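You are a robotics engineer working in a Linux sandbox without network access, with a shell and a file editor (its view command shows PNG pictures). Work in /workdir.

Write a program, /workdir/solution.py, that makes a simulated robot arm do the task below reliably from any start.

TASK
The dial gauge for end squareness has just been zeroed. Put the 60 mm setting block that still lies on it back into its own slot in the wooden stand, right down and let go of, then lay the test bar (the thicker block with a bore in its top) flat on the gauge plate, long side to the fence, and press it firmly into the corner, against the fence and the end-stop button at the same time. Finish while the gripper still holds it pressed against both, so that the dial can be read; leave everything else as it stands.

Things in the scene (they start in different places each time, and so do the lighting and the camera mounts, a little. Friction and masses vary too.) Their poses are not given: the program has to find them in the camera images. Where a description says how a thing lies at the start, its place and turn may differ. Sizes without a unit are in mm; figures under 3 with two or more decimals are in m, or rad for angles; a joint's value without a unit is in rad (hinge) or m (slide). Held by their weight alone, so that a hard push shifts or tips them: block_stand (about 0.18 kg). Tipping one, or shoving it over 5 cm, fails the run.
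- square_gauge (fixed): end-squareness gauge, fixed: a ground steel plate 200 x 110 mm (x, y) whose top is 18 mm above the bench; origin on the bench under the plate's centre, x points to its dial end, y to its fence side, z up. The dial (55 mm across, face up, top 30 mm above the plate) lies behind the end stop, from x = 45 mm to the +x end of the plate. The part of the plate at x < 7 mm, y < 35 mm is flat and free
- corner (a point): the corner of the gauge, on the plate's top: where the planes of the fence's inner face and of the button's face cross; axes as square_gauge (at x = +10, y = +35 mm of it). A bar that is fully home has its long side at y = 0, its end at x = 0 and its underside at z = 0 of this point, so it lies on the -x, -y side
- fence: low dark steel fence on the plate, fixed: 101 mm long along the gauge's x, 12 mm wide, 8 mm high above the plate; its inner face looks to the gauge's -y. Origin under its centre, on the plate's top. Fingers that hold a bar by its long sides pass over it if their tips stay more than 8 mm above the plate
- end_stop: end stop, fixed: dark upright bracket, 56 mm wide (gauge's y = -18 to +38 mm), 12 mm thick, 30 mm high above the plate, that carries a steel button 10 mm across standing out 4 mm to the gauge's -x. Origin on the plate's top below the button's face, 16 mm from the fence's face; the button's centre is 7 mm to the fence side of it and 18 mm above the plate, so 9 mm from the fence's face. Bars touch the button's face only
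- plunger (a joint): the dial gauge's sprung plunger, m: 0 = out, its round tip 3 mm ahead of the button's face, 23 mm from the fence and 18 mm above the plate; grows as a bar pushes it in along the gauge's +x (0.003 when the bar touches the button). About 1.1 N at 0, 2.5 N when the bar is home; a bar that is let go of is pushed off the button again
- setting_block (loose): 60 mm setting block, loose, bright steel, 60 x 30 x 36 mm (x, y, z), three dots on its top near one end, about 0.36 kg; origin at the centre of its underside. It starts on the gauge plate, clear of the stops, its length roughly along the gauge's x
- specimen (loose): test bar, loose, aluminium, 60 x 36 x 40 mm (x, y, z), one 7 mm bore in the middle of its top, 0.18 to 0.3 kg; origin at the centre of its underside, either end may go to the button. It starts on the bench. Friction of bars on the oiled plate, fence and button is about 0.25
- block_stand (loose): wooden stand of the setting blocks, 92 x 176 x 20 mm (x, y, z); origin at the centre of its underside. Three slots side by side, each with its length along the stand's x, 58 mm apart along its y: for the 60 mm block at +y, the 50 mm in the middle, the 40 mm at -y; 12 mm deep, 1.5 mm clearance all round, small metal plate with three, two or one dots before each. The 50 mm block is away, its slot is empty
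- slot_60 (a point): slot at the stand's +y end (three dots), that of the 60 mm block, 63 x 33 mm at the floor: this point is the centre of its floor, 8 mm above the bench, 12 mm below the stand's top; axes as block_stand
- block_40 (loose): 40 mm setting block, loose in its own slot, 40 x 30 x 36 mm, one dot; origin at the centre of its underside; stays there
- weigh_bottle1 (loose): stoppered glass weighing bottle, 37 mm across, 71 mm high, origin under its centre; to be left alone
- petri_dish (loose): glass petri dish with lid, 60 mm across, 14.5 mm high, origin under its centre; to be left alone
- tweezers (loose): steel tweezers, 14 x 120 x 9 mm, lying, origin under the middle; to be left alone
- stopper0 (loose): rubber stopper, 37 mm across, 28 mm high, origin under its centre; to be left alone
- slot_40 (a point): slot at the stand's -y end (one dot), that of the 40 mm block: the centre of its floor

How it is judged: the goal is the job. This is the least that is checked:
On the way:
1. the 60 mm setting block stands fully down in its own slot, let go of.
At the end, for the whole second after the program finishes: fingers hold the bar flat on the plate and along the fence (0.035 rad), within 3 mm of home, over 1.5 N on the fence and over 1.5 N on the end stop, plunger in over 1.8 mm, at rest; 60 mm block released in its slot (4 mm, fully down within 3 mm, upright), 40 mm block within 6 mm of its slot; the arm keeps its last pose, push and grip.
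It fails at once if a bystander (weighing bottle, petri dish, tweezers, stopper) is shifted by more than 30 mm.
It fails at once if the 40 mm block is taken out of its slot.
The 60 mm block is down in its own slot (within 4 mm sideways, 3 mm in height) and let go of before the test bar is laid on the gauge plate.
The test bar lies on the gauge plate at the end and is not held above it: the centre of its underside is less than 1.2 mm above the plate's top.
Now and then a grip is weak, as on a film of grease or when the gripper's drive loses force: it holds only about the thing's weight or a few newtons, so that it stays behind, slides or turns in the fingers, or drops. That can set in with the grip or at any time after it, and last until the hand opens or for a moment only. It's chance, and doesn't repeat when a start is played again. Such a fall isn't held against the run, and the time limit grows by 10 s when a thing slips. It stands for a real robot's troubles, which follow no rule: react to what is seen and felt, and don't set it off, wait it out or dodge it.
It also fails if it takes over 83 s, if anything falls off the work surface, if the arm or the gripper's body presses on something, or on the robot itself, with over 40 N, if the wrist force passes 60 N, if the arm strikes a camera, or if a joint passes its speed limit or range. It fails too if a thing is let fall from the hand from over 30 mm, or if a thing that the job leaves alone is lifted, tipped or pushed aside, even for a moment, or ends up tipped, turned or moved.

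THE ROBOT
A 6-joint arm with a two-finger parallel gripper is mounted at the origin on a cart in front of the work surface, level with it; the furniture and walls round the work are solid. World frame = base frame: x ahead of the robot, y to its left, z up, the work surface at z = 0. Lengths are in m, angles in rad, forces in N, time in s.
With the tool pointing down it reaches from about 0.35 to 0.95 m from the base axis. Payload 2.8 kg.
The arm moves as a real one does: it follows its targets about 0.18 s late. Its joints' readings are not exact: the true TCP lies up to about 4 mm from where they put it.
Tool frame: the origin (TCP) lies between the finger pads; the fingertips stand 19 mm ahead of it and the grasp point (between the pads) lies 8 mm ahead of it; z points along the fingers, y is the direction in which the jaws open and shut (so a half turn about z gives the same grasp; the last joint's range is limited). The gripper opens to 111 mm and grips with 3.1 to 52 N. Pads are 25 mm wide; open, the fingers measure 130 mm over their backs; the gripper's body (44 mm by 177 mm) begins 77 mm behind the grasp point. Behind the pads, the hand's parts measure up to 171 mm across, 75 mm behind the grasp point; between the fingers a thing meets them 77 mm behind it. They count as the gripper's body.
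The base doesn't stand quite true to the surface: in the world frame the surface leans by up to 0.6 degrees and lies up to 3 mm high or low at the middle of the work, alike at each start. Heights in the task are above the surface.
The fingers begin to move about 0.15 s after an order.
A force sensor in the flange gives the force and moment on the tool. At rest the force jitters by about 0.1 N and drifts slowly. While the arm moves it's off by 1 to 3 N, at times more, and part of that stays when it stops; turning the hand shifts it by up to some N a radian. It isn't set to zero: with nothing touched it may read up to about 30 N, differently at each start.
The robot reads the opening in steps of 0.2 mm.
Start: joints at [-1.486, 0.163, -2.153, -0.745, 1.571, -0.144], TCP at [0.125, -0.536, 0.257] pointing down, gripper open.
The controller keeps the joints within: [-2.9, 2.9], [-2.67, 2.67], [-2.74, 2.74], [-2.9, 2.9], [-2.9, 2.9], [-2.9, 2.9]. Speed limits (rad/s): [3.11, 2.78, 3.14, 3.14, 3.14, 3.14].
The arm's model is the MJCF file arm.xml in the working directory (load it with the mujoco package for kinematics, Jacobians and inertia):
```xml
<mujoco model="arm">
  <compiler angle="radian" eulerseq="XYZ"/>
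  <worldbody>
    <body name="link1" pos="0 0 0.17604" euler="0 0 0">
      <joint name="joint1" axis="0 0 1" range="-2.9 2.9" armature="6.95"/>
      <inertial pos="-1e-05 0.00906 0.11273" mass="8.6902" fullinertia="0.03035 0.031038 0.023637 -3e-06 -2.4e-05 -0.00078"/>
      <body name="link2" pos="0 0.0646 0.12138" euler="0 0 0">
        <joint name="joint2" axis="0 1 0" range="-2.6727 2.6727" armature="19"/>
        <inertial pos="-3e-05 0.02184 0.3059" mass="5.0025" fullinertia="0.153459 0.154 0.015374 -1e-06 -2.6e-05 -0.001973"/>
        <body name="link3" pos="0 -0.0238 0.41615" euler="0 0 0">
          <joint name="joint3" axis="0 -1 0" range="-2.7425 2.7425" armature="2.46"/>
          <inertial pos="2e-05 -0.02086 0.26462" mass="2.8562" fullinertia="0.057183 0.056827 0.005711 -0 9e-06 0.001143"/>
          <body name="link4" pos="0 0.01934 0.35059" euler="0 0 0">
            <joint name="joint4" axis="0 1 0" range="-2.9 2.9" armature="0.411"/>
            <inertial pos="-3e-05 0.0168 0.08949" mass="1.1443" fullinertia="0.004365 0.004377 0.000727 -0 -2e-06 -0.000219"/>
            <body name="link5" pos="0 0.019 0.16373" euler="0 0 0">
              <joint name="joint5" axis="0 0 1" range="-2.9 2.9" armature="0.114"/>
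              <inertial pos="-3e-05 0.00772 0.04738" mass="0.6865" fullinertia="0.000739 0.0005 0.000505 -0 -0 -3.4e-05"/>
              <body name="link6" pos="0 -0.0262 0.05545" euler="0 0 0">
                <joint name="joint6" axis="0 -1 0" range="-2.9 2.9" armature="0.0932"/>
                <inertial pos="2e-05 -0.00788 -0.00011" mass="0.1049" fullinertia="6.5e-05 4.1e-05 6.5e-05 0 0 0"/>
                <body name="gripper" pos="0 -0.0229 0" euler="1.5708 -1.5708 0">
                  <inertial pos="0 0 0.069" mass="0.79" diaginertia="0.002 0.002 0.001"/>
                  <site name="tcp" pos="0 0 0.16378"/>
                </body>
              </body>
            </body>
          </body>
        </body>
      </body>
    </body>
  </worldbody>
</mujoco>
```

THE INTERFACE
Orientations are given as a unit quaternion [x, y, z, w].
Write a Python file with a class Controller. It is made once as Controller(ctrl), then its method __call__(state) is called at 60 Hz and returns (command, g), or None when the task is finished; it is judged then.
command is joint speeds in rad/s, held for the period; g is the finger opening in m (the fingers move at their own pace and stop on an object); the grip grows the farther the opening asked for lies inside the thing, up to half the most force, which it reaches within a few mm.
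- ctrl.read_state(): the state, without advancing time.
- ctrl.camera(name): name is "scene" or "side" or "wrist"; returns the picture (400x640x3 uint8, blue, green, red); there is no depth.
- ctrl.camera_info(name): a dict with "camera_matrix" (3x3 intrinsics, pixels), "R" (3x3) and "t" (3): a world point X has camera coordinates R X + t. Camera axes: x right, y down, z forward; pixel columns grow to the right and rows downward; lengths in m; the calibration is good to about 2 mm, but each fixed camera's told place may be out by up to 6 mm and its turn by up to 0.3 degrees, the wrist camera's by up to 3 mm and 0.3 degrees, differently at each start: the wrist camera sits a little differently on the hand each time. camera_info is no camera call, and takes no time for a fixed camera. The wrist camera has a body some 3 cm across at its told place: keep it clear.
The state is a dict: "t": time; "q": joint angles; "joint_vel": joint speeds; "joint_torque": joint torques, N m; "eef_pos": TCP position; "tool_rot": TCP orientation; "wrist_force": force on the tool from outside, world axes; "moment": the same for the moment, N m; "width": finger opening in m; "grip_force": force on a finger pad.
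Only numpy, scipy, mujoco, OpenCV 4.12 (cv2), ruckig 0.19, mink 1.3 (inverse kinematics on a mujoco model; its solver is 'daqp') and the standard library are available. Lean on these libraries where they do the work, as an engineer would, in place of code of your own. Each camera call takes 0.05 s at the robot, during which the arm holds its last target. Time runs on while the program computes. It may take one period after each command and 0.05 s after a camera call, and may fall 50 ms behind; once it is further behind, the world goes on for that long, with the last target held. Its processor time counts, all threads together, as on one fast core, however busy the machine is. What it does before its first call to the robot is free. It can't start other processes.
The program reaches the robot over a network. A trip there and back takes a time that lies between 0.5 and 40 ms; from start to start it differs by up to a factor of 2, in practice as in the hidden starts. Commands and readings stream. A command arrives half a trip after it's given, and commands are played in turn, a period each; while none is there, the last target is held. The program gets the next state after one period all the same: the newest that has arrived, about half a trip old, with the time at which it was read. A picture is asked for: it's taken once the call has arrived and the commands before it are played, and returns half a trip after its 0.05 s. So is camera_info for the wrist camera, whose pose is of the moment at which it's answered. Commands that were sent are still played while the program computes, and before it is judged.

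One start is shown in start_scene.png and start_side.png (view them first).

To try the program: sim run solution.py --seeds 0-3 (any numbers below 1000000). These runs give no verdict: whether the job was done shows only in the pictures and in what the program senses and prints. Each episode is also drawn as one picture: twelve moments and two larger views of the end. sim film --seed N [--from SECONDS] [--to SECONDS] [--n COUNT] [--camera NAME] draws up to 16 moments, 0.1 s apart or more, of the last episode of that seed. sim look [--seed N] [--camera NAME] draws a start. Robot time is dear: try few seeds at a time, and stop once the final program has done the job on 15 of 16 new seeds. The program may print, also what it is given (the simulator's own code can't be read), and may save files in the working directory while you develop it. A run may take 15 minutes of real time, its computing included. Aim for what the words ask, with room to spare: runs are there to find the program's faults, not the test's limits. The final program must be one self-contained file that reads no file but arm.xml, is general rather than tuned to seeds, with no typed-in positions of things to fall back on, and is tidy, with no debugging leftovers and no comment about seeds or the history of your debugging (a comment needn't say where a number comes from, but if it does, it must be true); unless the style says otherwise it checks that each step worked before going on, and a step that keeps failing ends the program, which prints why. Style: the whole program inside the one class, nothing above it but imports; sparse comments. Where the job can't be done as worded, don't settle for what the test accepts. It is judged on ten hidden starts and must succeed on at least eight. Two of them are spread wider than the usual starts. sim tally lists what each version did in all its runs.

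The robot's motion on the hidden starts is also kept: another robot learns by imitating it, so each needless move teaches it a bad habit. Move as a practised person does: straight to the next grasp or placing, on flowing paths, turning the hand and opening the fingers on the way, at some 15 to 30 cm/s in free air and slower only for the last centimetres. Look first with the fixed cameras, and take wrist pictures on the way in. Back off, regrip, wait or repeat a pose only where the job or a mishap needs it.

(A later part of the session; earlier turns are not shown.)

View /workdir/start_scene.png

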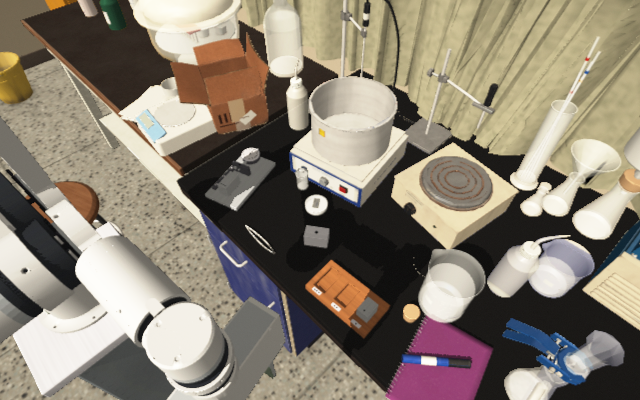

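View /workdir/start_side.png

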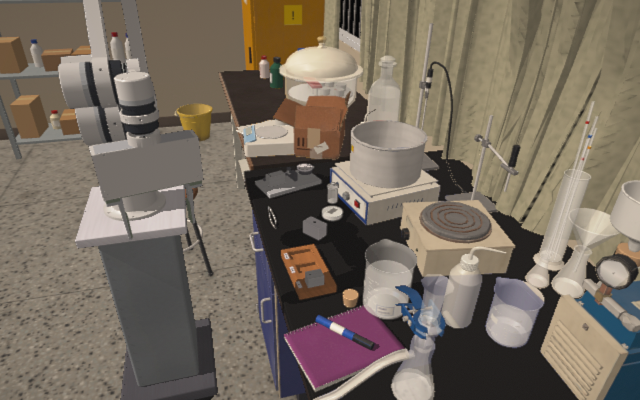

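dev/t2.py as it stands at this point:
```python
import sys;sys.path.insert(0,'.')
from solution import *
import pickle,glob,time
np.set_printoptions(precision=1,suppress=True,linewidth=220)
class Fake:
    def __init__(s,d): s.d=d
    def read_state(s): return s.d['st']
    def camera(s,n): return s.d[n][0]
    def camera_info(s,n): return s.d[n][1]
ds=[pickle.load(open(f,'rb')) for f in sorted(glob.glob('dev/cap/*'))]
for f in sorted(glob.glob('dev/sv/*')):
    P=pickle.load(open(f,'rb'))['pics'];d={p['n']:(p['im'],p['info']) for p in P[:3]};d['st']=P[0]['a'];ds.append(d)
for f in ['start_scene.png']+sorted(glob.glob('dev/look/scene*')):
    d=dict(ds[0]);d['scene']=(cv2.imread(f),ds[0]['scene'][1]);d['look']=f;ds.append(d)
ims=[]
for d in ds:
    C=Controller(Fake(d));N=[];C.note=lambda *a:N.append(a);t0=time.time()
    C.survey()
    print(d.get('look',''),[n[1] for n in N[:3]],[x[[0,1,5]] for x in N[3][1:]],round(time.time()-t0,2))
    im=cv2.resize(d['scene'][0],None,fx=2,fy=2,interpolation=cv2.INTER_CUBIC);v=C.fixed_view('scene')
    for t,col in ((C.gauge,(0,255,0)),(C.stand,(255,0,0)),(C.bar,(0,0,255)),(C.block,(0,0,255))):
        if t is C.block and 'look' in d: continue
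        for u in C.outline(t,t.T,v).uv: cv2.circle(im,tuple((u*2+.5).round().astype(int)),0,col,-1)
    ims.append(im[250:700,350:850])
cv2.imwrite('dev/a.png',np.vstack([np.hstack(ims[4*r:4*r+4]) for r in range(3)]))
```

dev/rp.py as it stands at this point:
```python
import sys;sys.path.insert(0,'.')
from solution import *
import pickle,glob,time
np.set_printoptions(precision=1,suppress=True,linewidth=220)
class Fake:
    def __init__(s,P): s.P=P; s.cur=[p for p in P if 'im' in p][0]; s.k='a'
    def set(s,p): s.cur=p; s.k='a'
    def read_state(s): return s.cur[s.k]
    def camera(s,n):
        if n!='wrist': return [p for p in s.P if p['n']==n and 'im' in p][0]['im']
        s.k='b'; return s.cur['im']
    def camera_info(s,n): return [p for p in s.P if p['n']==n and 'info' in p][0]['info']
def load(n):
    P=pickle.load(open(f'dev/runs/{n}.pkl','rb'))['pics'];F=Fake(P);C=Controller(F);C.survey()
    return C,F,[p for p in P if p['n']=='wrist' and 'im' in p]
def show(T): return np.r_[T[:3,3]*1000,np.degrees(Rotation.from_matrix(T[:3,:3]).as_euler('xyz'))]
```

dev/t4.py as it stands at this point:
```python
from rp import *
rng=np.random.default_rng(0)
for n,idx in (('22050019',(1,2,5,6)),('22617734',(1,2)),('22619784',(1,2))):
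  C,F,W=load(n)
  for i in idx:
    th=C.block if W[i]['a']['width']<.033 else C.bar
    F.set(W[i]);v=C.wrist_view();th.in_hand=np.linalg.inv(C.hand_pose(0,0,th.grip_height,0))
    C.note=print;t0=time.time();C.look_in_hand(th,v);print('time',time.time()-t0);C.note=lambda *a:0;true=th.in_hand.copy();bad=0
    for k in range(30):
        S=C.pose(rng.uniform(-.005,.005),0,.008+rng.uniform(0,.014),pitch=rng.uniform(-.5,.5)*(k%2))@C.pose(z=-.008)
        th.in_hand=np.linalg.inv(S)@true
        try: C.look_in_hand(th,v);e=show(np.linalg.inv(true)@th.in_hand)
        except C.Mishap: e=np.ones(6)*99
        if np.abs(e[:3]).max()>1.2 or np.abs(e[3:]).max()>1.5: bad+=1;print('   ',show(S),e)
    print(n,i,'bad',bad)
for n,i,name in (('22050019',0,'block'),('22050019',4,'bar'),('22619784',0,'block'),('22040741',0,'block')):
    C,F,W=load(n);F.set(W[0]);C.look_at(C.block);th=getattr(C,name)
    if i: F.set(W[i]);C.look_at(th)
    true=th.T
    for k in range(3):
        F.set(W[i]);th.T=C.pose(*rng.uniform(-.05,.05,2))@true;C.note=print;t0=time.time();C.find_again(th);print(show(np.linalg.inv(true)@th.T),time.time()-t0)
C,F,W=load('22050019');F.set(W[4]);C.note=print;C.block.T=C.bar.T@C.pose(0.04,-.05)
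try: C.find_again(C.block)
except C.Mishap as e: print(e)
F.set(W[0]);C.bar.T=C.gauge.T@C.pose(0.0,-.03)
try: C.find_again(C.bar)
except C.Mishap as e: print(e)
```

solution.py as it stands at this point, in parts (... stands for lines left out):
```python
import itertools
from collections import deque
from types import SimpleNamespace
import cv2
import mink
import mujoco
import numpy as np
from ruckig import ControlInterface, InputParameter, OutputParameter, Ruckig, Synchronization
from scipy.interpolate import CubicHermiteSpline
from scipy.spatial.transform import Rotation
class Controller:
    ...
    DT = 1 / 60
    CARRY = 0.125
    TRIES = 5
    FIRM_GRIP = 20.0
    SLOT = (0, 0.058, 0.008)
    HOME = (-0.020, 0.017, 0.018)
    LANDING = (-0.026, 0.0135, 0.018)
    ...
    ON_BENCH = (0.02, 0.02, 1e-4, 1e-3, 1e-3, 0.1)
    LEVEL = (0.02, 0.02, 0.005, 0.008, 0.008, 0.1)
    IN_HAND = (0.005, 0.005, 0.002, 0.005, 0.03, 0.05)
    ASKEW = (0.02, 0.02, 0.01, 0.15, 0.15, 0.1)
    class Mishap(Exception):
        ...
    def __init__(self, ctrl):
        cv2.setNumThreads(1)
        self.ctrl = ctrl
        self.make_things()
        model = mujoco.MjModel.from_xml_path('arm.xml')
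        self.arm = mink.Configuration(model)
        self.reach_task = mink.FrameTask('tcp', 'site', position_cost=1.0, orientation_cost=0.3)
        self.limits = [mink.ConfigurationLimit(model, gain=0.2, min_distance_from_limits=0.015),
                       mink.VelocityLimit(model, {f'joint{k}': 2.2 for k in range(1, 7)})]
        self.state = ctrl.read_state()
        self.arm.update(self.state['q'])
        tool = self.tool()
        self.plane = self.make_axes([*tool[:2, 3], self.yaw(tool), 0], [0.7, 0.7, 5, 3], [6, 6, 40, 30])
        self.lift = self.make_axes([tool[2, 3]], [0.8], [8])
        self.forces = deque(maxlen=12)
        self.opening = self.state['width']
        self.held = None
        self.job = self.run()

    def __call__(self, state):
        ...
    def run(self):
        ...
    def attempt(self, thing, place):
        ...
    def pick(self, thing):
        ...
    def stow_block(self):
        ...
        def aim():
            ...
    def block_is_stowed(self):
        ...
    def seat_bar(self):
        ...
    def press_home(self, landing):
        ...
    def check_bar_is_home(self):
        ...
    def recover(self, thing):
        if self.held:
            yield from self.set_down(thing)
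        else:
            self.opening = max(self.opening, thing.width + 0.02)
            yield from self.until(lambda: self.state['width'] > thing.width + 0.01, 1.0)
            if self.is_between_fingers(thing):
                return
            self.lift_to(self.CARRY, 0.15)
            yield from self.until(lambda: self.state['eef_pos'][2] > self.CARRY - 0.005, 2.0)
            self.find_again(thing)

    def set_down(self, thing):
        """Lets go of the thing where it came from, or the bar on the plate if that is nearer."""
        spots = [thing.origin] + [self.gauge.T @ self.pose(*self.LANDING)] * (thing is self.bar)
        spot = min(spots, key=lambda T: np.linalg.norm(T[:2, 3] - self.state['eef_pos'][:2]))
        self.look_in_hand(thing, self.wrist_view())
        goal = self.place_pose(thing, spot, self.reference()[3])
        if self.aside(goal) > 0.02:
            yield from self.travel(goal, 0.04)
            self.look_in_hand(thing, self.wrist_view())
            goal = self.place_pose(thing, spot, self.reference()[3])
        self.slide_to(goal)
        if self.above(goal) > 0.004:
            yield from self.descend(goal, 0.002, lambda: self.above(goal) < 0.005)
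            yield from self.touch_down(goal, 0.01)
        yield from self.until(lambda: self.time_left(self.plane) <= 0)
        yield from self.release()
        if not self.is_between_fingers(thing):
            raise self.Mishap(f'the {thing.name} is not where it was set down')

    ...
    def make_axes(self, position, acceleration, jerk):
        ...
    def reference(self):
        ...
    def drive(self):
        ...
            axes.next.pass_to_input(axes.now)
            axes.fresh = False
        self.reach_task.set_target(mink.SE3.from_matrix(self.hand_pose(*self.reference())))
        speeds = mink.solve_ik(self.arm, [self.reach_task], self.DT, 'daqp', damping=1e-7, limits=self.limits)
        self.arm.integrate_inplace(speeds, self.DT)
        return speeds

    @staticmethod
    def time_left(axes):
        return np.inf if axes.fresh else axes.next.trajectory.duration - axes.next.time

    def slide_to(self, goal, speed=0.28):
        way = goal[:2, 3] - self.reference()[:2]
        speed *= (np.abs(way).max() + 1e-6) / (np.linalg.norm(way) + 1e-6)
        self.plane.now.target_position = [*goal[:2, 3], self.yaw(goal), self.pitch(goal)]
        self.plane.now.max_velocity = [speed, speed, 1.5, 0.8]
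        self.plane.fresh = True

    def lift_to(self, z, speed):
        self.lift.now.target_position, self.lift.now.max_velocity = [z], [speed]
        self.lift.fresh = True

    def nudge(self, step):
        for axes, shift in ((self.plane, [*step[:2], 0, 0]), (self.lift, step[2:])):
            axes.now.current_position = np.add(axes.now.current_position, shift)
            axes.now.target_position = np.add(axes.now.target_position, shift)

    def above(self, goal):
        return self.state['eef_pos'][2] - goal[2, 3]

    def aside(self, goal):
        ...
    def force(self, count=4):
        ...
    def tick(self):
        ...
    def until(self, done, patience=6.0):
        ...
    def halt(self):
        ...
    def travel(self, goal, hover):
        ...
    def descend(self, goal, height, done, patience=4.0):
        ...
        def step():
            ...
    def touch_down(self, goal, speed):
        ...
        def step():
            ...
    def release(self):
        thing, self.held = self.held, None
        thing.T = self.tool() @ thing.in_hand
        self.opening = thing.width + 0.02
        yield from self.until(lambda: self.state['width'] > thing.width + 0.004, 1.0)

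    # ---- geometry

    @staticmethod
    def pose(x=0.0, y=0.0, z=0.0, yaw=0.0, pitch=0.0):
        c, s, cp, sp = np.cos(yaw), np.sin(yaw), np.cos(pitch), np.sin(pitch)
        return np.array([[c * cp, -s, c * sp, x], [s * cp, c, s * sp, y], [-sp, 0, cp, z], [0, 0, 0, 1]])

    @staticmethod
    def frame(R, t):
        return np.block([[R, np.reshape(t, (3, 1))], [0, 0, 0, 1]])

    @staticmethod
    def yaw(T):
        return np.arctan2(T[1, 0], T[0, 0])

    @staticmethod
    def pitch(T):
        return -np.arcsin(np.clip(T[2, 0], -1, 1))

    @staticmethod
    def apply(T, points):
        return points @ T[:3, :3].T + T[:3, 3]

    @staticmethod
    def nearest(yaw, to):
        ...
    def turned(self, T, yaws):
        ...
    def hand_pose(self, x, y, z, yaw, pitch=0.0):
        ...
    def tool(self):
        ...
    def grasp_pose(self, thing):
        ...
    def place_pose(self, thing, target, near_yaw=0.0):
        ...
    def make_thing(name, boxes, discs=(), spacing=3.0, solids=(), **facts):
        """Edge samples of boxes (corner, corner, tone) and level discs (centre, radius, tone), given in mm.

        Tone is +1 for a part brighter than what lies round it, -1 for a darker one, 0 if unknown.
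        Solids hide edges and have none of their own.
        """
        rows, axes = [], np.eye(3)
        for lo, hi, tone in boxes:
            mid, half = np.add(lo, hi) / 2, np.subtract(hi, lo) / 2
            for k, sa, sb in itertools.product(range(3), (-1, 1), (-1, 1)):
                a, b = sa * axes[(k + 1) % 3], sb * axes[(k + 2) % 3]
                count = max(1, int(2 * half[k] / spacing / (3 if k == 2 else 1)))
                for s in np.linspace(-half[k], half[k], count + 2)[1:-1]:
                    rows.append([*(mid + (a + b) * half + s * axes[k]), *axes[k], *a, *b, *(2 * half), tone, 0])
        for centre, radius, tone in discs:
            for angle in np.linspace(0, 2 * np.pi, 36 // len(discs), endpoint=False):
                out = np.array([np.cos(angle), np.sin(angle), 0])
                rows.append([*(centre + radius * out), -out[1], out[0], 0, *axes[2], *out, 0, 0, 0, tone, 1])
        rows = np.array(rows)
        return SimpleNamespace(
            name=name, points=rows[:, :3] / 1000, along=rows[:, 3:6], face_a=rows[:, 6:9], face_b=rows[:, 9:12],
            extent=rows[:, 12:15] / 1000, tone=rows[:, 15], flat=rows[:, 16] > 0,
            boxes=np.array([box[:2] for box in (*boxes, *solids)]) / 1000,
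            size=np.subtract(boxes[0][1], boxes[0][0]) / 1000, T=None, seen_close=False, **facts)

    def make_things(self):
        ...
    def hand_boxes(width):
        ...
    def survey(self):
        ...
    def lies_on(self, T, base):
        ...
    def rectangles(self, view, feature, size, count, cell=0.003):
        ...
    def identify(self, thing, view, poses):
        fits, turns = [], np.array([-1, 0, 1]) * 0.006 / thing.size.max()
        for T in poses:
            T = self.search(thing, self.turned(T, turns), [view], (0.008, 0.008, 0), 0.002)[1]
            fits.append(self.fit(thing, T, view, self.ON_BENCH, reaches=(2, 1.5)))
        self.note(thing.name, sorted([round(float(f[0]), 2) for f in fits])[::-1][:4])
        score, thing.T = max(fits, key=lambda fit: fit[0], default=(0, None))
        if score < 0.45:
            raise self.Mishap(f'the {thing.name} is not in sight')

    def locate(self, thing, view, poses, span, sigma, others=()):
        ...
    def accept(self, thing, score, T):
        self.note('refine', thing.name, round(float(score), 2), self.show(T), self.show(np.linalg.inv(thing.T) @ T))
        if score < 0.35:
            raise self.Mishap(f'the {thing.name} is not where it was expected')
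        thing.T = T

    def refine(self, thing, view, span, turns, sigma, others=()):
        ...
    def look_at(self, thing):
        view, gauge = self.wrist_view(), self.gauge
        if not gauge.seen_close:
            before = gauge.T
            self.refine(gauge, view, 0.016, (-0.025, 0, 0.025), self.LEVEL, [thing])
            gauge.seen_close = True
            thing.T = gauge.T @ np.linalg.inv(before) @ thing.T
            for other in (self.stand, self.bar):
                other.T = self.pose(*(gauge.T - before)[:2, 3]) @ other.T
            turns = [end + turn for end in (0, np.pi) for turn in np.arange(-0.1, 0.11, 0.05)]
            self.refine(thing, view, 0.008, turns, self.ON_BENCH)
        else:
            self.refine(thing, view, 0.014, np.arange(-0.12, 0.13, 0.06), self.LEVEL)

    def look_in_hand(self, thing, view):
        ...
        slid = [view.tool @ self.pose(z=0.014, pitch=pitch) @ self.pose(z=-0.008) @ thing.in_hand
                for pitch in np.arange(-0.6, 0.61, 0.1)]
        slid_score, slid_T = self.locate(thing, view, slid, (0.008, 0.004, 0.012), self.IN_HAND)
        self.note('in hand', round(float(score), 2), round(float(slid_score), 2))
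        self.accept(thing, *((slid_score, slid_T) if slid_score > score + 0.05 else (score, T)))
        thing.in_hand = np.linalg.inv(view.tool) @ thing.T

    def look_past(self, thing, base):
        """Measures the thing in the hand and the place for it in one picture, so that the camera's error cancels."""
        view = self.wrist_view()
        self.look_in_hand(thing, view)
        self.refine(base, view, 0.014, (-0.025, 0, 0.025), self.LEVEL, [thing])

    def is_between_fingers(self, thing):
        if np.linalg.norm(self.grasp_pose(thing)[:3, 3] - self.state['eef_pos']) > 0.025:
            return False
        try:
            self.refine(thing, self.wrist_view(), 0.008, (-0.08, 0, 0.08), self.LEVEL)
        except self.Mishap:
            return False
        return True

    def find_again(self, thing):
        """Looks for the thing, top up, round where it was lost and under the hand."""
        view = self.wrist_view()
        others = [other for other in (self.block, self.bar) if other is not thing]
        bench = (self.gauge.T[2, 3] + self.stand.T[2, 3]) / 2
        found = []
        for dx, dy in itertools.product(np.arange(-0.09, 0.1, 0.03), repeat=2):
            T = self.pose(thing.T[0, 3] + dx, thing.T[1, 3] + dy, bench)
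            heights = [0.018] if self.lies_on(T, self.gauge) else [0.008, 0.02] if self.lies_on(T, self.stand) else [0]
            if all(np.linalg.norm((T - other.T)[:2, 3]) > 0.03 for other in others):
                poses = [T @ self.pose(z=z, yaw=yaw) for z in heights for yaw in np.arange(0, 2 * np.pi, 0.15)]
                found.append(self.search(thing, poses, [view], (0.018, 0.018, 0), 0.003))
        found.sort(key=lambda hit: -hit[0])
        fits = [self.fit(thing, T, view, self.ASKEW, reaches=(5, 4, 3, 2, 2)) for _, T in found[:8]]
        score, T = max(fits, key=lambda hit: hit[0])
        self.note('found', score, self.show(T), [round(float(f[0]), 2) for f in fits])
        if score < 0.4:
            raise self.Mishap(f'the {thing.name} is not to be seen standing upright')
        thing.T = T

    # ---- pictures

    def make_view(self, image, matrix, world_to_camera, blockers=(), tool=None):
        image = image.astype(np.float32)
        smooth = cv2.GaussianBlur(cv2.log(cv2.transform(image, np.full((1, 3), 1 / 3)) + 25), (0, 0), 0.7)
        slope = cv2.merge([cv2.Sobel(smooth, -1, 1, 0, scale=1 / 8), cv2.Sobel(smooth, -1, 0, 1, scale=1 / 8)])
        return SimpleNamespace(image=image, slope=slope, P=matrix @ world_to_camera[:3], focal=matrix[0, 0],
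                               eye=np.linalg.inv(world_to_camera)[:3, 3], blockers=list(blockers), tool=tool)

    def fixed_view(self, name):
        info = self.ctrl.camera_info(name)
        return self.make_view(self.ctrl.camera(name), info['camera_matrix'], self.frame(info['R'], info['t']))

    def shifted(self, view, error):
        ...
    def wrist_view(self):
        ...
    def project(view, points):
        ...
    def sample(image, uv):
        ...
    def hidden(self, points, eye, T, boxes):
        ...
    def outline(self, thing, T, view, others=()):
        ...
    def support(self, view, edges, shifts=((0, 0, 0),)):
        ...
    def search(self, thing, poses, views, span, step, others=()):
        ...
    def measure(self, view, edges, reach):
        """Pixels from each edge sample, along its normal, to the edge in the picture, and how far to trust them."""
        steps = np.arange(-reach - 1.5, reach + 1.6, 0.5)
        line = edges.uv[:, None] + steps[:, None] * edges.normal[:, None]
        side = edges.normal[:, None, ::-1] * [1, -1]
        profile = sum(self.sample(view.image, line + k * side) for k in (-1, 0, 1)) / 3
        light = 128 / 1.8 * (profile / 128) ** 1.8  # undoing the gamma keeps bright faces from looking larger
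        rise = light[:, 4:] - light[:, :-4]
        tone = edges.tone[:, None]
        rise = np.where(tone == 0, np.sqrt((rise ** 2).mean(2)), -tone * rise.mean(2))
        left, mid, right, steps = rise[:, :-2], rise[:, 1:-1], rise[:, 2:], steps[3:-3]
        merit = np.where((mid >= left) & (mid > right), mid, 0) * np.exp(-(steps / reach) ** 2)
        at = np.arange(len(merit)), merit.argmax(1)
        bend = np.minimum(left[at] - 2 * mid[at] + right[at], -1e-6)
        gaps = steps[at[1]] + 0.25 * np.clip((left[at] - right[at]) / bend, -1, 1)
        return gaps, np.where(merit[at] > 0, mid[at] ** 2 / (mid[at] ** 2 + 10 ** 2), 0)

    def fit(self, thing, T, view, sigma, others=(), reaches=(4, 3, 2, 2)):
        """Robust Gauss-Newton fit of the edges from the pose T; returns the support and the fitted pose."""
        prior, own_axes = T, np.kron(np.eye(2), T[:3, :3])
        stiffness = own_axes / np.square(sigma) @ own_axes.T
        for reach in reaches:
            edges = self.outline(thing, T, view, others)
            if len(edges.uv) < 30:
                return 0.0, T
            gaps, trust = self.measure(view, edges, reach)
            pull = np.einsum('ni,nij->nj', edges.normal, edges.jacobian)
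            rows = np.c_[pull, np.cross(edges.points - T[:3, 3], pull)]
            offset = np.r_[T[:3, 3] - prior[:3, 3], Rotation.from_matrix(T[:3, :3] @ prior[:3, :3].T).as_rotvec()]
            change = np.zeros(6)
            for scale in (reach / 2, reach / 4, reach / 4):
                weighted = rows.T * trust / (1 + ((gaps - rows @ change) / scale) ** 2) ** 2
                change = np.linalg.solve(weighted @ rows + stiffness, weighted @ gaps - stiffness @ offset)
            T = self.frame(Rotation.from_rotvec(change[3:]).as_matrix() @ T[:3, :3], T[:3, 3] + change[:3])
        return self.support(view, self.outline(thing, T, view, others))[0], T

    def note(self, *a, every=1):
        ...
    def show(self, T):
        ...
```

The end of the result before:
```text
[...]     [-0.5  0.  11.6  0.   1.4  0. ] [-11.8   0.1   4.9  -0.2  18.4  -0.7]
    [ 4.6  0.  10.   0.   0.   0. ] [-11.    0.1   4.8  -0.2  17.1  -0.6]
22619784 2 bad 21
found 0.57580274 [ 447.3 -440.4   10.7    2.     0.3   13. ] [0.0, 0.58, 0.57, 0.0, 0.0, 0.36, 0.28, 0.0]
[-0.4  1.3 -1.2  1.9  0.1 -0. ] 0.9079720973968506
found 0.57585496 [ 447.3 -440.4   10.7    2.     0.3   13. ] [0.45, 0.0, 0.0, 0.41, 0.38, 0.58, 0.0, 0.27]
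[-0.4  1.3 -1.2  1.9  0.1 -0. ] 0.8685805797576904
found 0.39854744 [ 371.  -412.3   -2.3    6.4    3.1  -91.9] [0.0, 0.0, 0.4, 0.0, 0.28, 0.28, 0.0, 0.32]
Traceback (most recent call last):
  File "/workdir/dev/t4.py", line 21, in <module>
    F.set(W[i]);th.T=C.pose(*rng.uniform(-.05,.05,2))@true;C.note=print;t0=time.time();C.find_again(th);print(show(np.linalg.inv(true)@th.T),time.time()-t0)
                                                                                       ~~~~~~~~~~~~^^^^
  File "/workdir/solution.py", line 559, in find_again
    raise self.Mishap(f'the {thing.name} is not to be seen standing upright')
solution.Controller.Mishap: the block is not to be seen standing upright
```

```bash
cd /workdir; cat > dev/ed.py <<'E'
class Ed:
    def __init__(s): s.s=open('/workdir/solution.py').read()
    def rep(s,a,b):
        assert s.s.count(a)==1,(s.s.count(a),a)
        s.s=s.s.replace(a,b)
    def method(s,name,text):
        import re
        a=s.s.index(f"    def {name}(");m=re.search(r"\n    (def |@|# ----)",s.s[a+5:]);b=a+5+m.start()+1 if m else len(s.s)
        s.s=s.s[:a]+(text.strip('\n')+'\n\n' if text else '')+s.s[b:]
    def save(s): open('/workdir/solution.py','w').write(s.s.rstrip('\n')+'\n')
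E
python - <<'E'
import sys;sys.path.insert(0,'dev')
from ed import Ed
e=Ed()
e.rep('''        return self.support(view, self.outline(thing, T, view, others))[0], T
''','''        return (trust * np.exp(-((gaps - rows @ change) / 0.7) ** 2)).sum() / (len(gaps) + 10), T
''')
e.rep("returns the support and the fitted pose","returns the share that matches and the fitted pose")
e.method('look_in_hand','''
    def look_in_hand(self, thing, view, others=()):
        thing.T = view.tool @ thing.in_hand
        view = self.altered(view, blockers=[(view.tool, self.hand_boxes(0)[-1:])])
        best = self.locate(thing, view, [thing.T], (0.004, 0.004, 0.002), self.IN_HAND, others)
        self.note('in hand', round(float(best[0]), 2))
        if best[0] < 0.62 or np.linalg.norm((best[1] - thing.T)[:3, 3]) > 0.005:
            slid = [view.tool @ self.pose(z=0.014, pitch=pitch) @ self.pose(z=-0.008) @ thing.in_hand
                    for pitch in np.arange(-0.6, 0.61, 0.1)]
            fits = [self.locate(thing, view, [T], (0.008, 0.004, 0.012), self.LOOSE, others) for T in slid]
            best = max([best] + [(score - 0.03, T) for score, T in fits], key=lambda fit: fit[0])
        self.accept(thing, *best)
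        thing.in_hand = np.linalg.inv(view.tool) @ thing.T
''')
e.rep("    ASKEW =","    LOOSE = (0.02, 0.005, 0.02, 0.005, 0.2, 0.05)\n    ASKEW =")
e.method('look_past','''
    def look_past(self, thing, base):
        """Measures the thing in the hand and the place for it in one picture, so that the camera's error cancels."""
        view = self.wrist_view()
        thing.T = view.tool @ thing.in_hand
        self.refine(base, view, 0.014, (-0.025, 0, 0.025), self.LEVEL, [thing])
        self.look_in_hand(thing, view, [base])
''')
e.method('shifted','''
    @staticmethod
    def altered(view, **changes):
        return SimpleNamespace(**{**vars(view), **changes})

    def shifted(self, view, error):
        return self.altered(view, P=view.P @ error, eye=self.apply(np.linalg.inv(error), view.eye))

    def without_hand(self, view):
        slope = view.slope.copy()
        for T, boxes in view.blockers:
            for box in boxes:
                corners = np.array(list(itertools.product(*(box + [[-0.003], [0.003]]).T)))
                corners[:, 2] = np.maximum(corners[:, 2], -0.1)
                pixels = self.project(view, self.apply(T, corners))[0]
                cv2.fillConvexPoly(slope, cv2.convexHull(pixels.astype(np.int32)), (0, 0))
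        return self.altered(view, slope=slope, blockers=[])
''')
e.method('find_again','''
    def find_again(self, thing):
        """Looks for the thing, top up: closely round where it was lost, and all over the bench from afar."""
        wrist = self.wrist_view()
        scene = self.shifted(self.fixed_view('scene'), self.scene_error)
        clear, bench = self.without_hand(wrist), (self.gauge.T[2, 3] + self.stand.T[2, 3]) / 2
        hits = []
        for dx, dy in itertools.product(np.arange(-0.075, 0.08, 0.03), repeat=2):
            T = self.pose(thing.T[0, 3] + dx, thing.T[1, 3] + dy, bench)
            heights = [0.018] if self.lies_on(T, self.gauge) else [0.008, 0.02] if self.lies_on(T, self.stand) else [0]
            poses = [T @ self.pose(z=z, yaw=yaw) for z in heights for yaw in np.arange(0, 2 * np.pi, 0.15)]
            hits.append(self.search(thing, poses, [clear], (0.018, 0.018, 0), 0.003))
        poses = [T for _, T in sorted(hits, key=lambda hit: -hit[0])[:8]]
        for T in self.rectangles(scene, cv2.log(scene.image.min(2) + 25), thing.size, 8):
            poses += self.turned(T, (0, np.pi))
        other = self.bar if thing is self.block else self.block
        found = []
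        for T in poses:
            T = self.search(thing, self.turned(T, (-0.1, -0.05, 0, 0.05, 0.1)), [clear, scene], (0.006,) * 3, 0.002)[1]
            near, T = self.fit(thing, T, wrist, self.ASKEW, reaches=(5, 4, 3, 2, 2))
            afar, seen = self.search(thing, [T], [scene], (0.004, 0.004, 0), 0.001)
            if np.linalg.norm((T - other.T)[:2, 3]) > 0.025 and abs(T[2, 3] - bench - 0.012) < 0.024:
                found.append((near, afar, T))
        near, afar, T = max(found, key=lambda hit: hit[0] + hit[1], default=(0, 0, None))
        self.note('found', self.show(T), [(round(float(f[0]), 2), round(float(f[1]), 2)) for f in sorted(found, key=lambda h: -h[0] - h[1])[:7]])
        if near < 0.45 and afar < 0.7:
            raise self.Mishap(f'the {thing.name} is not to be seen standing upright')
        thing.T = T
''')
e.rep('''        if not gauge.seen_close:''','''        if self.scene_error is None:''')
e.rep('''            gauge.seen_close = True
''','''            self.scene_error = self.pose(*(before - gauge.T)[:3, 3])
''')
e.rep(", seen_close=False","")
e.rep("        self.held = None\n        self.job","        self.held = self.scene_error = None\n        self.job")
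e.save()
E
sed -i 's/if np.abs(e\[:3\]).max()>1.2 or np.abs(e\[3:\]).max()>1.5/if np.abs(e[:3]).max()>1.5 or np.abs(e[3:]).max()>2/; s/C.note=print;t0=time.time();C.look_in_hand(th,v)/C.note=print;t0=time.time();C.look_in_hand(th,v)/' dev/t4.py; python dev/t4.py; python dev/t2.py | cut -c1-110
```

```text
in hand 0.65
refine block 0.65 [442.9  82.   87.    0.   -0.1  -2.5] [-1.2  2.7 -1.3 -0.   0.2  0. ]
time 0.0043981075286865234
22050019 1 bad 0
in hand 0.63
refine block 0.63 [445.4  91.9  32.8   0.   -1.7  -3. ] [ 0.4  2.7 -1.1 -0.  -1.4 -0.3]
time 0.004121541976928711
    [-2.5  0.   8.2  0.   3.1  0. ] [-1.7 -0.  -0.4 -0.1  1.9  0.1]
    [ 2.6  0.  13.2  0.  14.2  0. ] [-1.8  0.  -0.6 -0.1  1.9  0.1]
22050019 2 bad 2
in hand 0.56
refine bar 0.56 [ 471.2 -419.5   89.7   -0.7    0.1   18.3] [-0.8  2.6 -3.  -0.   0.3 -0. ]
time 0.06317400932312012
22050019 5 bad 0
in hand 0.52
refine bar 0.52 [ 478.2 -424.1   11.9   -0.9    0.3   15.8] [-1.   2.7 -3.5  0.   0.3 -0.2]
time 0.05679774284362793
22050019 6 bad 0
in hand 0.66
refine block 0.66 [433.3  83.9  85.7   0.   -0.2  -2.7] [-1.6  2.8 -1.8  0.  -0.  -0.1]
time 0.004621982574462891
22617734 1 bad 0
in hand 0.72
refine block 0.72 [437.9  94.2  29.6  -0.    0.6  -2.8] [-1.6  2.8 -1.5  0.   0.3 -0.2]
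time 0.005064725875854492
22617734 2 bad 0
in hand 0.7
refine block 0.7 [ 447.4 -315.3   85.1   -0.2    0.4  -15.6] [-2.1  0.3 -2.6  0.   0.8  0.1]
time 0.004907131195068359
22619784 1 bad 0
in hand 0.64
refine block 0.64 [ 451.7 -326.8   23.2    0.     0.6  -15.8] [-2.   0.4 -3.1 -0.   0.5 -0. ]
time 0.005019426345825195
22619784 2 bad 0
found [ 447.3 -440.5   10.6    1.9    0.3   13. ] [(0.62, 0.48), (0.62, 0.48), (0.25, 0.43), (0.23, 0.37), (0.21, 0.35), (0.23, 0.31), (0.19, 0.35)]
[-0.4  1.2 -1.3  1.8  0.1  0. ] 1.0121521949768066
found [ 447.3 -440.5   10.7    1.9    0.3   13. ] [(0.62, 0.49), (0.25, 0.43), (0.27, 0.38), (0.38, 0.24), (0.21, 0.35), (0.2, 0.34), (0.25, 0.27)]
[-0.4  1.2 -1.2  1.8  0.1  0. ] 0.9479007720947266
found [ 447.3 -440.5   10.7    2.     0.3   13. ] [(0.62, 0.49), (0.62, 0.49), (0.62, 0.48), (0.25, 0.43), (0.3, 0.32), (0.21, 0.35), (0.27, 0.25)]
[-0.4  1.2 -1.2  1.8  0.1 -0. ] 1.0239267349243164
found [ 439.2 -188.6   -5.3    0.5    0.    48.1] [(0.71, 0.83), (0.71, 0.83), (0.71, 0.83), (0.71, 0.83), (0.71, 0.83), (0.28, 0.42), (0.28, 0.42)]
[-0.1  0.3 -0.3  0.5 -0.  -0.1] 1.114994764328003
found [ 439.2 -188.6   -5.3   -0.5   -0.  -131.9] [(0.71, 0.83), (0.71, 0.83), (0.71, 0.83), (0.71, 0.83), (0.71, 0.83), (0.28, 0.42), (0.28, 0.42)]
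[ -0.1   0.3  -0.3  -0.4   0.  179.9] 1.1131417751312256
found [ 439.3 -188.7   -5.3    0.3    0.    48.3] [(0.71, 0.83), (0.71, 0.83), (0.71, 0.83), (0.71, 0.83), (0.71, 0.83), (0.71, 0.83), (0.28, 0.42)]
[-0.1  0.2 -0.3  0.3  0.   0.1] 1.074016809463501
found [461.1  71.5  12.6   1.1   0.  -15.6] [(0.49, 0.53), (0.34, 0.39), (0.18, 0.53), (0.18, 0.5), (0.28, 0.38), (0.25, 0.38), (0.25, 0.36)]
[-0.5  0.9 -1.8  0.9 -0.4  0.4] 1.0829284191131592
found [461.   71.6  12.6   1.1   0.  -15.6] [(0.49, 0.53), (0.49, 0.53), (0.35, 0.37), (0.18, 0.53), (0.32, 0.38), (0.18, 0.5), (0.29, 0.38)]
[-0.5  0.9 -1.9  0.9 -0.4  0.4] 0.9887697696685791
found [461.1  71.6  12.6   1.2   0.  -15.6] [(0.49, 0.53), (0.49, 0.53), (0.31, 0.43), (0.35, 0.37), (0.18, 0.53), (0.18, 0.5), (0.28, 0.38)]
[-0.5  0.9 -1.8  1.  -0.4  0.4] 0.968712329864502
found [457.3  41.6  18.9   0.6  -1.9 -12.4] [(0.48, 0.58), (0.49, 0.58), (0.48, 0.58), (0.35, 0.56), (0.18, 0.58), (0.2, 0.54), (0.35, 0.34)]
[ 2.  -0.1  2.3  0.1 -2.2 -0. ] 0.959937334060669
found [457.4  41.7  19.    0.7  -1.9 -12.3] [(0.49, 0.58), (0.32, 0.56), (0.18, 0.58), (0.2, 0.54), (0.35, 0.34), (0.26, 0.33), (0.25, 0.33)]
[ 2.   0.   2.3  0.2 -2.3  0. ] 1.0086784362792969
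found [457.4  41.5  19.    0.6  -1.9 -12.5] [(0.49, 0.58), (0.18, 0.58), (0.2, 0.54), (0.28, 0.45), (0.35, 0.34), (0.27, 0.34), (0.27, 0.33)]
[ 2.1 -0.1  2.4  0.1 -2.3 -0.1] 0.9737048149108887
 [[0.55, 0.34, 0.32, 0.18], [0.76, 0.19, 0.12], [0.74, 0.35, 0.17, 0.17]] [array([ 559.8, -443.4,    3.1]), ar
 [[0.47, 0.35, 0.33, 0.22], [0.64, 0.35, 0.17], [0.82, 0.34, 0.33, 0.18]] [array([502.6,  60.1, -14.5]), array
 [[0.52, 0.33, 0.33, 0.3], [0.77, 0.13, 0.11], [0.77, 0.41, 0.34, 0.3]] [array([494.4,  27.2, -17.6]), array([
 [[0.56, 0.33, 0.32, 0.19], [0.81, 0.27, 0.18], [0.81, 0.39, 0.38, 0.22]] [array([ 504.2, -437.4,   15.4]), ar
 [[0.62, 0.38, 0.31, 0.22], [0.73, 0.18, 0.1], [0.82, 0.35, 0.24, 0.19]] [array([ 539.5, -387.2,   -7.4]), arr
 [[0.53, 0.34, 0.28, 0.19], [0.63, 0.17, 0.12], [0.79, 0.38, 0.23, 0.21]] [array([512.9,  -6.1,  -4.6]), array
 [[0.49, 0.33, 0.3, 0.21], [0.69, 0.17, 0.09], [0.81, 0.34, 0.32, 0.22]] [array([540.8,  18.2, -15.2]), array(
 [[0.52, 0.35, 0.32, 0.24], [0.61, 0.18, 0.16], [0.73, 0.32, 0.25, 0.2]] [array([ 501. , -396.9,  -10.1]), arr
 [[0.52, 0.33, 0.33, 0.3], [0.77, 0.13, 0.11], [0.77, 0.41, 0.34, 0.3]] [array([494.4,  27.2, -17.6]), array([
 [[0.56, 0.33, 0.32, 0.19], [0.81, 0.27, 0.18], [0.81, 0.39, 0.38, 0.22]] [array([ 504.2, -437.4,   15.4]), ar
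 [[0.53, 0.35, 0.27, 0.27], [0.82, 0.2, 0.14], [0.88, 0.41, 0.37, 0.28]] [array([523.1,  45.8, -12.7]), array(
Traceback (most recent call last):
  File "/workdir/dev/t4.py", line 23, in <module>
    try: C.find_again(C.block)
         ~~~~~~~~~~~~^^^^^^^^^
  File "/workdir/solution.py", line 549, in find_again
    scene = self.shifted(self.fixed_view('scene'), self.scene_error)
  File "/workdir/solution.py", line 592, in shifted
    return self.altered(view, P=view.P @ error, eye=self.apply(np.linalg.inv(error), view.eye))
                                ~~~~~~~^~~~~~~
ValueError: matmul: Input operand 1 does not have enough dimensions (has 0, gufunc core with signature (n?,k),(k,m?)->(n?,m?) requires 1)
Traceback (most recent call last):
  File "/workdir/dev/t2.py", line 18, in <module>
    C.survey()
    ~~~~~~~~^^
  File "/workdir/solution.py", line 437, in survey
    self.identify(gauge, scene, [T for plate in plates for T in self.turned(plate, (0, np.pi))])
    ~~~~~~~~~~~~~^^^^^^^^^^^^^^^^^^^^^^^^^^^^^^^^^^^^^^^^^^^^^^^^^^^^^^^^^^^^^^^^^^^^^^^^^^^^^^^
  File "/workdir/solution.py", line 489, in identify
    raise self.Mishap(f'the {thing.name} is not in sight')
solution.Controller.Mishap: the gauge is not in sight
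```

```bash
cd /workdir; python - <<'E'
import sys;sys.path.insert(0,'dev')
from ed import Ed
e=Ed()
e.rep('''        light = 128 / 1.8 * (profile / 128) ** 1.8  # undoing the gamma keeps bright faces from looking larger
''','''        level = profile.mean((1, 2), keepdims=True) + 1
        light = level / 1.8 * (profile / level) ** 1.8  # undoing the gamma keeps bright faces from looking larger
''')
e.rep('''            fits.append(self.fit(thing, T, view, self.ON_BENCH, reaches=(2, 1.5)))
''','''            T = self.fit(thing, T, view, self.ON_BENCH, reaches=(2, 1.5))[1]
            fits.append((self.support(view, self.outline(thing, T, view))[0], T))
''')
e.rep("if score < 0.35:","if score < 0.28:")
e.rep("if near < 0.45 and afar < 0.7:","if (near < 0.38 or near + afar < 0.9) and afar < 0.7:")
e.save()
E
cat > dev/t5.py <<'E'
from rp import *
np.set_printoptions(precision=2)
ims=[]
for n,idx in (('22050019',(1,2,5,6)),('22617734',(2,)),('22619784',(2,))):
  C,F,W=load(n)
  for i in idx:
    th=C.block if W[i]['a']['width']<.033 else C.bar
    F.set(W[i]);v=C.wrist_view();th.in_hand=np.linalg.inv(C.hand_pose(0,0,th.grip_height,0));C.note=print
    C.look_in_hand(th,v);v.blockers=[];e=C.outline(th,th.T,v);g,t=C.measure(v,e,2);P=C.apply(np.linalg.inv(th.T),e.points)*1000;h=th.size*1000
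    top=np.abs(P[:,2]-h[2])<.01
    cl={'mark':e.tone<0,'front':top&(P[:,0]>29.9),'back':top&(P[:,0]<-29.9),'left':top&(P[:,1]>h[1]/2-.01),'right':top&(P[:,1]<-h[1]/2+.01),'bottom':P[:,2]<.01,'vert':~top&(P[:,2]>.01)}
    print('   ',{k:(int(m.sum()),round(float(np.median(g[m])),2),round(float(np.std(g[m])),2),round(float(t[m].mean()),2)) for k,m in cl.items() if m.any()})
    im=cv2.resize(W[i]['im'][170:330,250:360],None,fx=6,fy=6,interpolation=cv2.INTER_CUBIC)
    for u in e.uv: cv2.circle(im,tuple(((u-[250,170]+.5)*6-.5).round().astype(int)),1,(0,0,255),-1)
    ims.append(im)
cv2.imwrite('dev/a.png',np.vstack([np.hstack(ims[:3]),np.hstack(ims[3:])]))
E
python dev/t5.py
```

View /workdir/dev/a.png

```text
in hand 0.67
refine block 0.67 [442.86  82.02  86.96   0.01  -0.1   -2.55] [-1.25  2.69 -1.34 -0.01  0.18 -0.01]
    {'mark': (36, 0.02, 0.12, 0.95), 'front': (10, 0.02, 0.13, 0.96), 'back': (10, 0.75, 0.76, 0.78), 'left': (20, -0.19, 0.46, 0.93), 'right': (20, -0.3, 0.2, 0.84), 'bottom': (10, 0.03, 0.04, 0.82), 'vert': (8, -0.13, 0.17, 0.87)}
in hand 0.62
refine block 0.62 [445.41  91.94  32.78   0.01  -1.67  -2.98] [ 0.33  2.66 -1.08 -0.01 -1.37 -0.29]
    {'mark': (36, -0.18, 1.0, 0.96), 'front': (10, -0.07, 0.15, 0.97), 'back': (10, 1.77, 1.58, 0.76), 'left': (20, -0.09, 0.17, 0.96), 'right': (20, -0.13, 0.25, 0.9), 'bottom': (10, 0.18, 0.95, 0.94), 'vert': (8, 0.13, 0.75, 0.9)}
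in hand 0.56
refine bar 0.56 [ 471.16 -419.51   89.71   -0.68    0.05   18.26] [-0.75  2.59 -2.96 -0.    0.33 -0.  ]
    {'mark': (36, 1.0, 0.71, 0.98), 'front': (12, -0.03, 0.05, 0.97), 'back': (12, 0.64, 0.6, 0.87), 'left': (20, -0.18, 0.38, 0.9), 'right': (20, -0.16, 0.22, 0.94), 'bottom': (12, -0.01, 0.19, 0.72), 'vert': (8, -0.23, 0.65, 0.63)}
in hand 0.52
refine bar 0.52 [ 478.16 -424.07   11.87   -0.85    0.34   15.8 ] [-0.97  2.66 -3.48  0.    0.26 -0.15]
    {'mark': (36, 0.96, 0.73, 0.97), 'front': (12, -0.05, 0.02, 0.97), 'back': (12, 0.66, 0.4, 0.95), 'left': (20, -0.13, 0.26, 0.91), 'right': (20, -0.09, 0.57, 0.89), 'bottom': (12, 0.3, 0.89, 0.22), 'vert': (8, -0.26, 0.35, 0.69)}
in hand 0.71
refine block 0.71 [437.93  94.24  29.59  -0.01   0.57  -2.76] [-1.61  2.8  -1.48  0.01  0.28 -0.21]
    {'mark': (36, 0.01, 0.57, 0.97), 'front': (10, 0.05, 0.09, 0.97), 'back': (10, 1.28, 0.52, 0.86), 'left': (20, 0.07, 0.17, 0.96), 'right': (20, 0.02, 0.23, 0.89), 'bottom': (10, -0.08, 0.21, 0.84), 'vert': (8, -0.03, 0.56, 0.87)}
in hand 0.67
refine block 0.67 [ 451.73 -326.79   23.17    0.04    0.57  -15.77] [-2.05  0.37 -3.12 -0.    0.49 -0.03]
    {'mark': (36, -0.35, 0.69, 0.99), 'front': (10, 0.08, 0.2, 0.82), 'back': (10, 1.68, 0.12, 0.99), 'left': (20, -0.01, 0.51, 0.94), 'right': (20, -0.03, 0.25, 0.92), 'bottom': (10, -0.04, 0.08, 0.73), 'vert': (8, 0.0, 0.17, 0.75)}
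```

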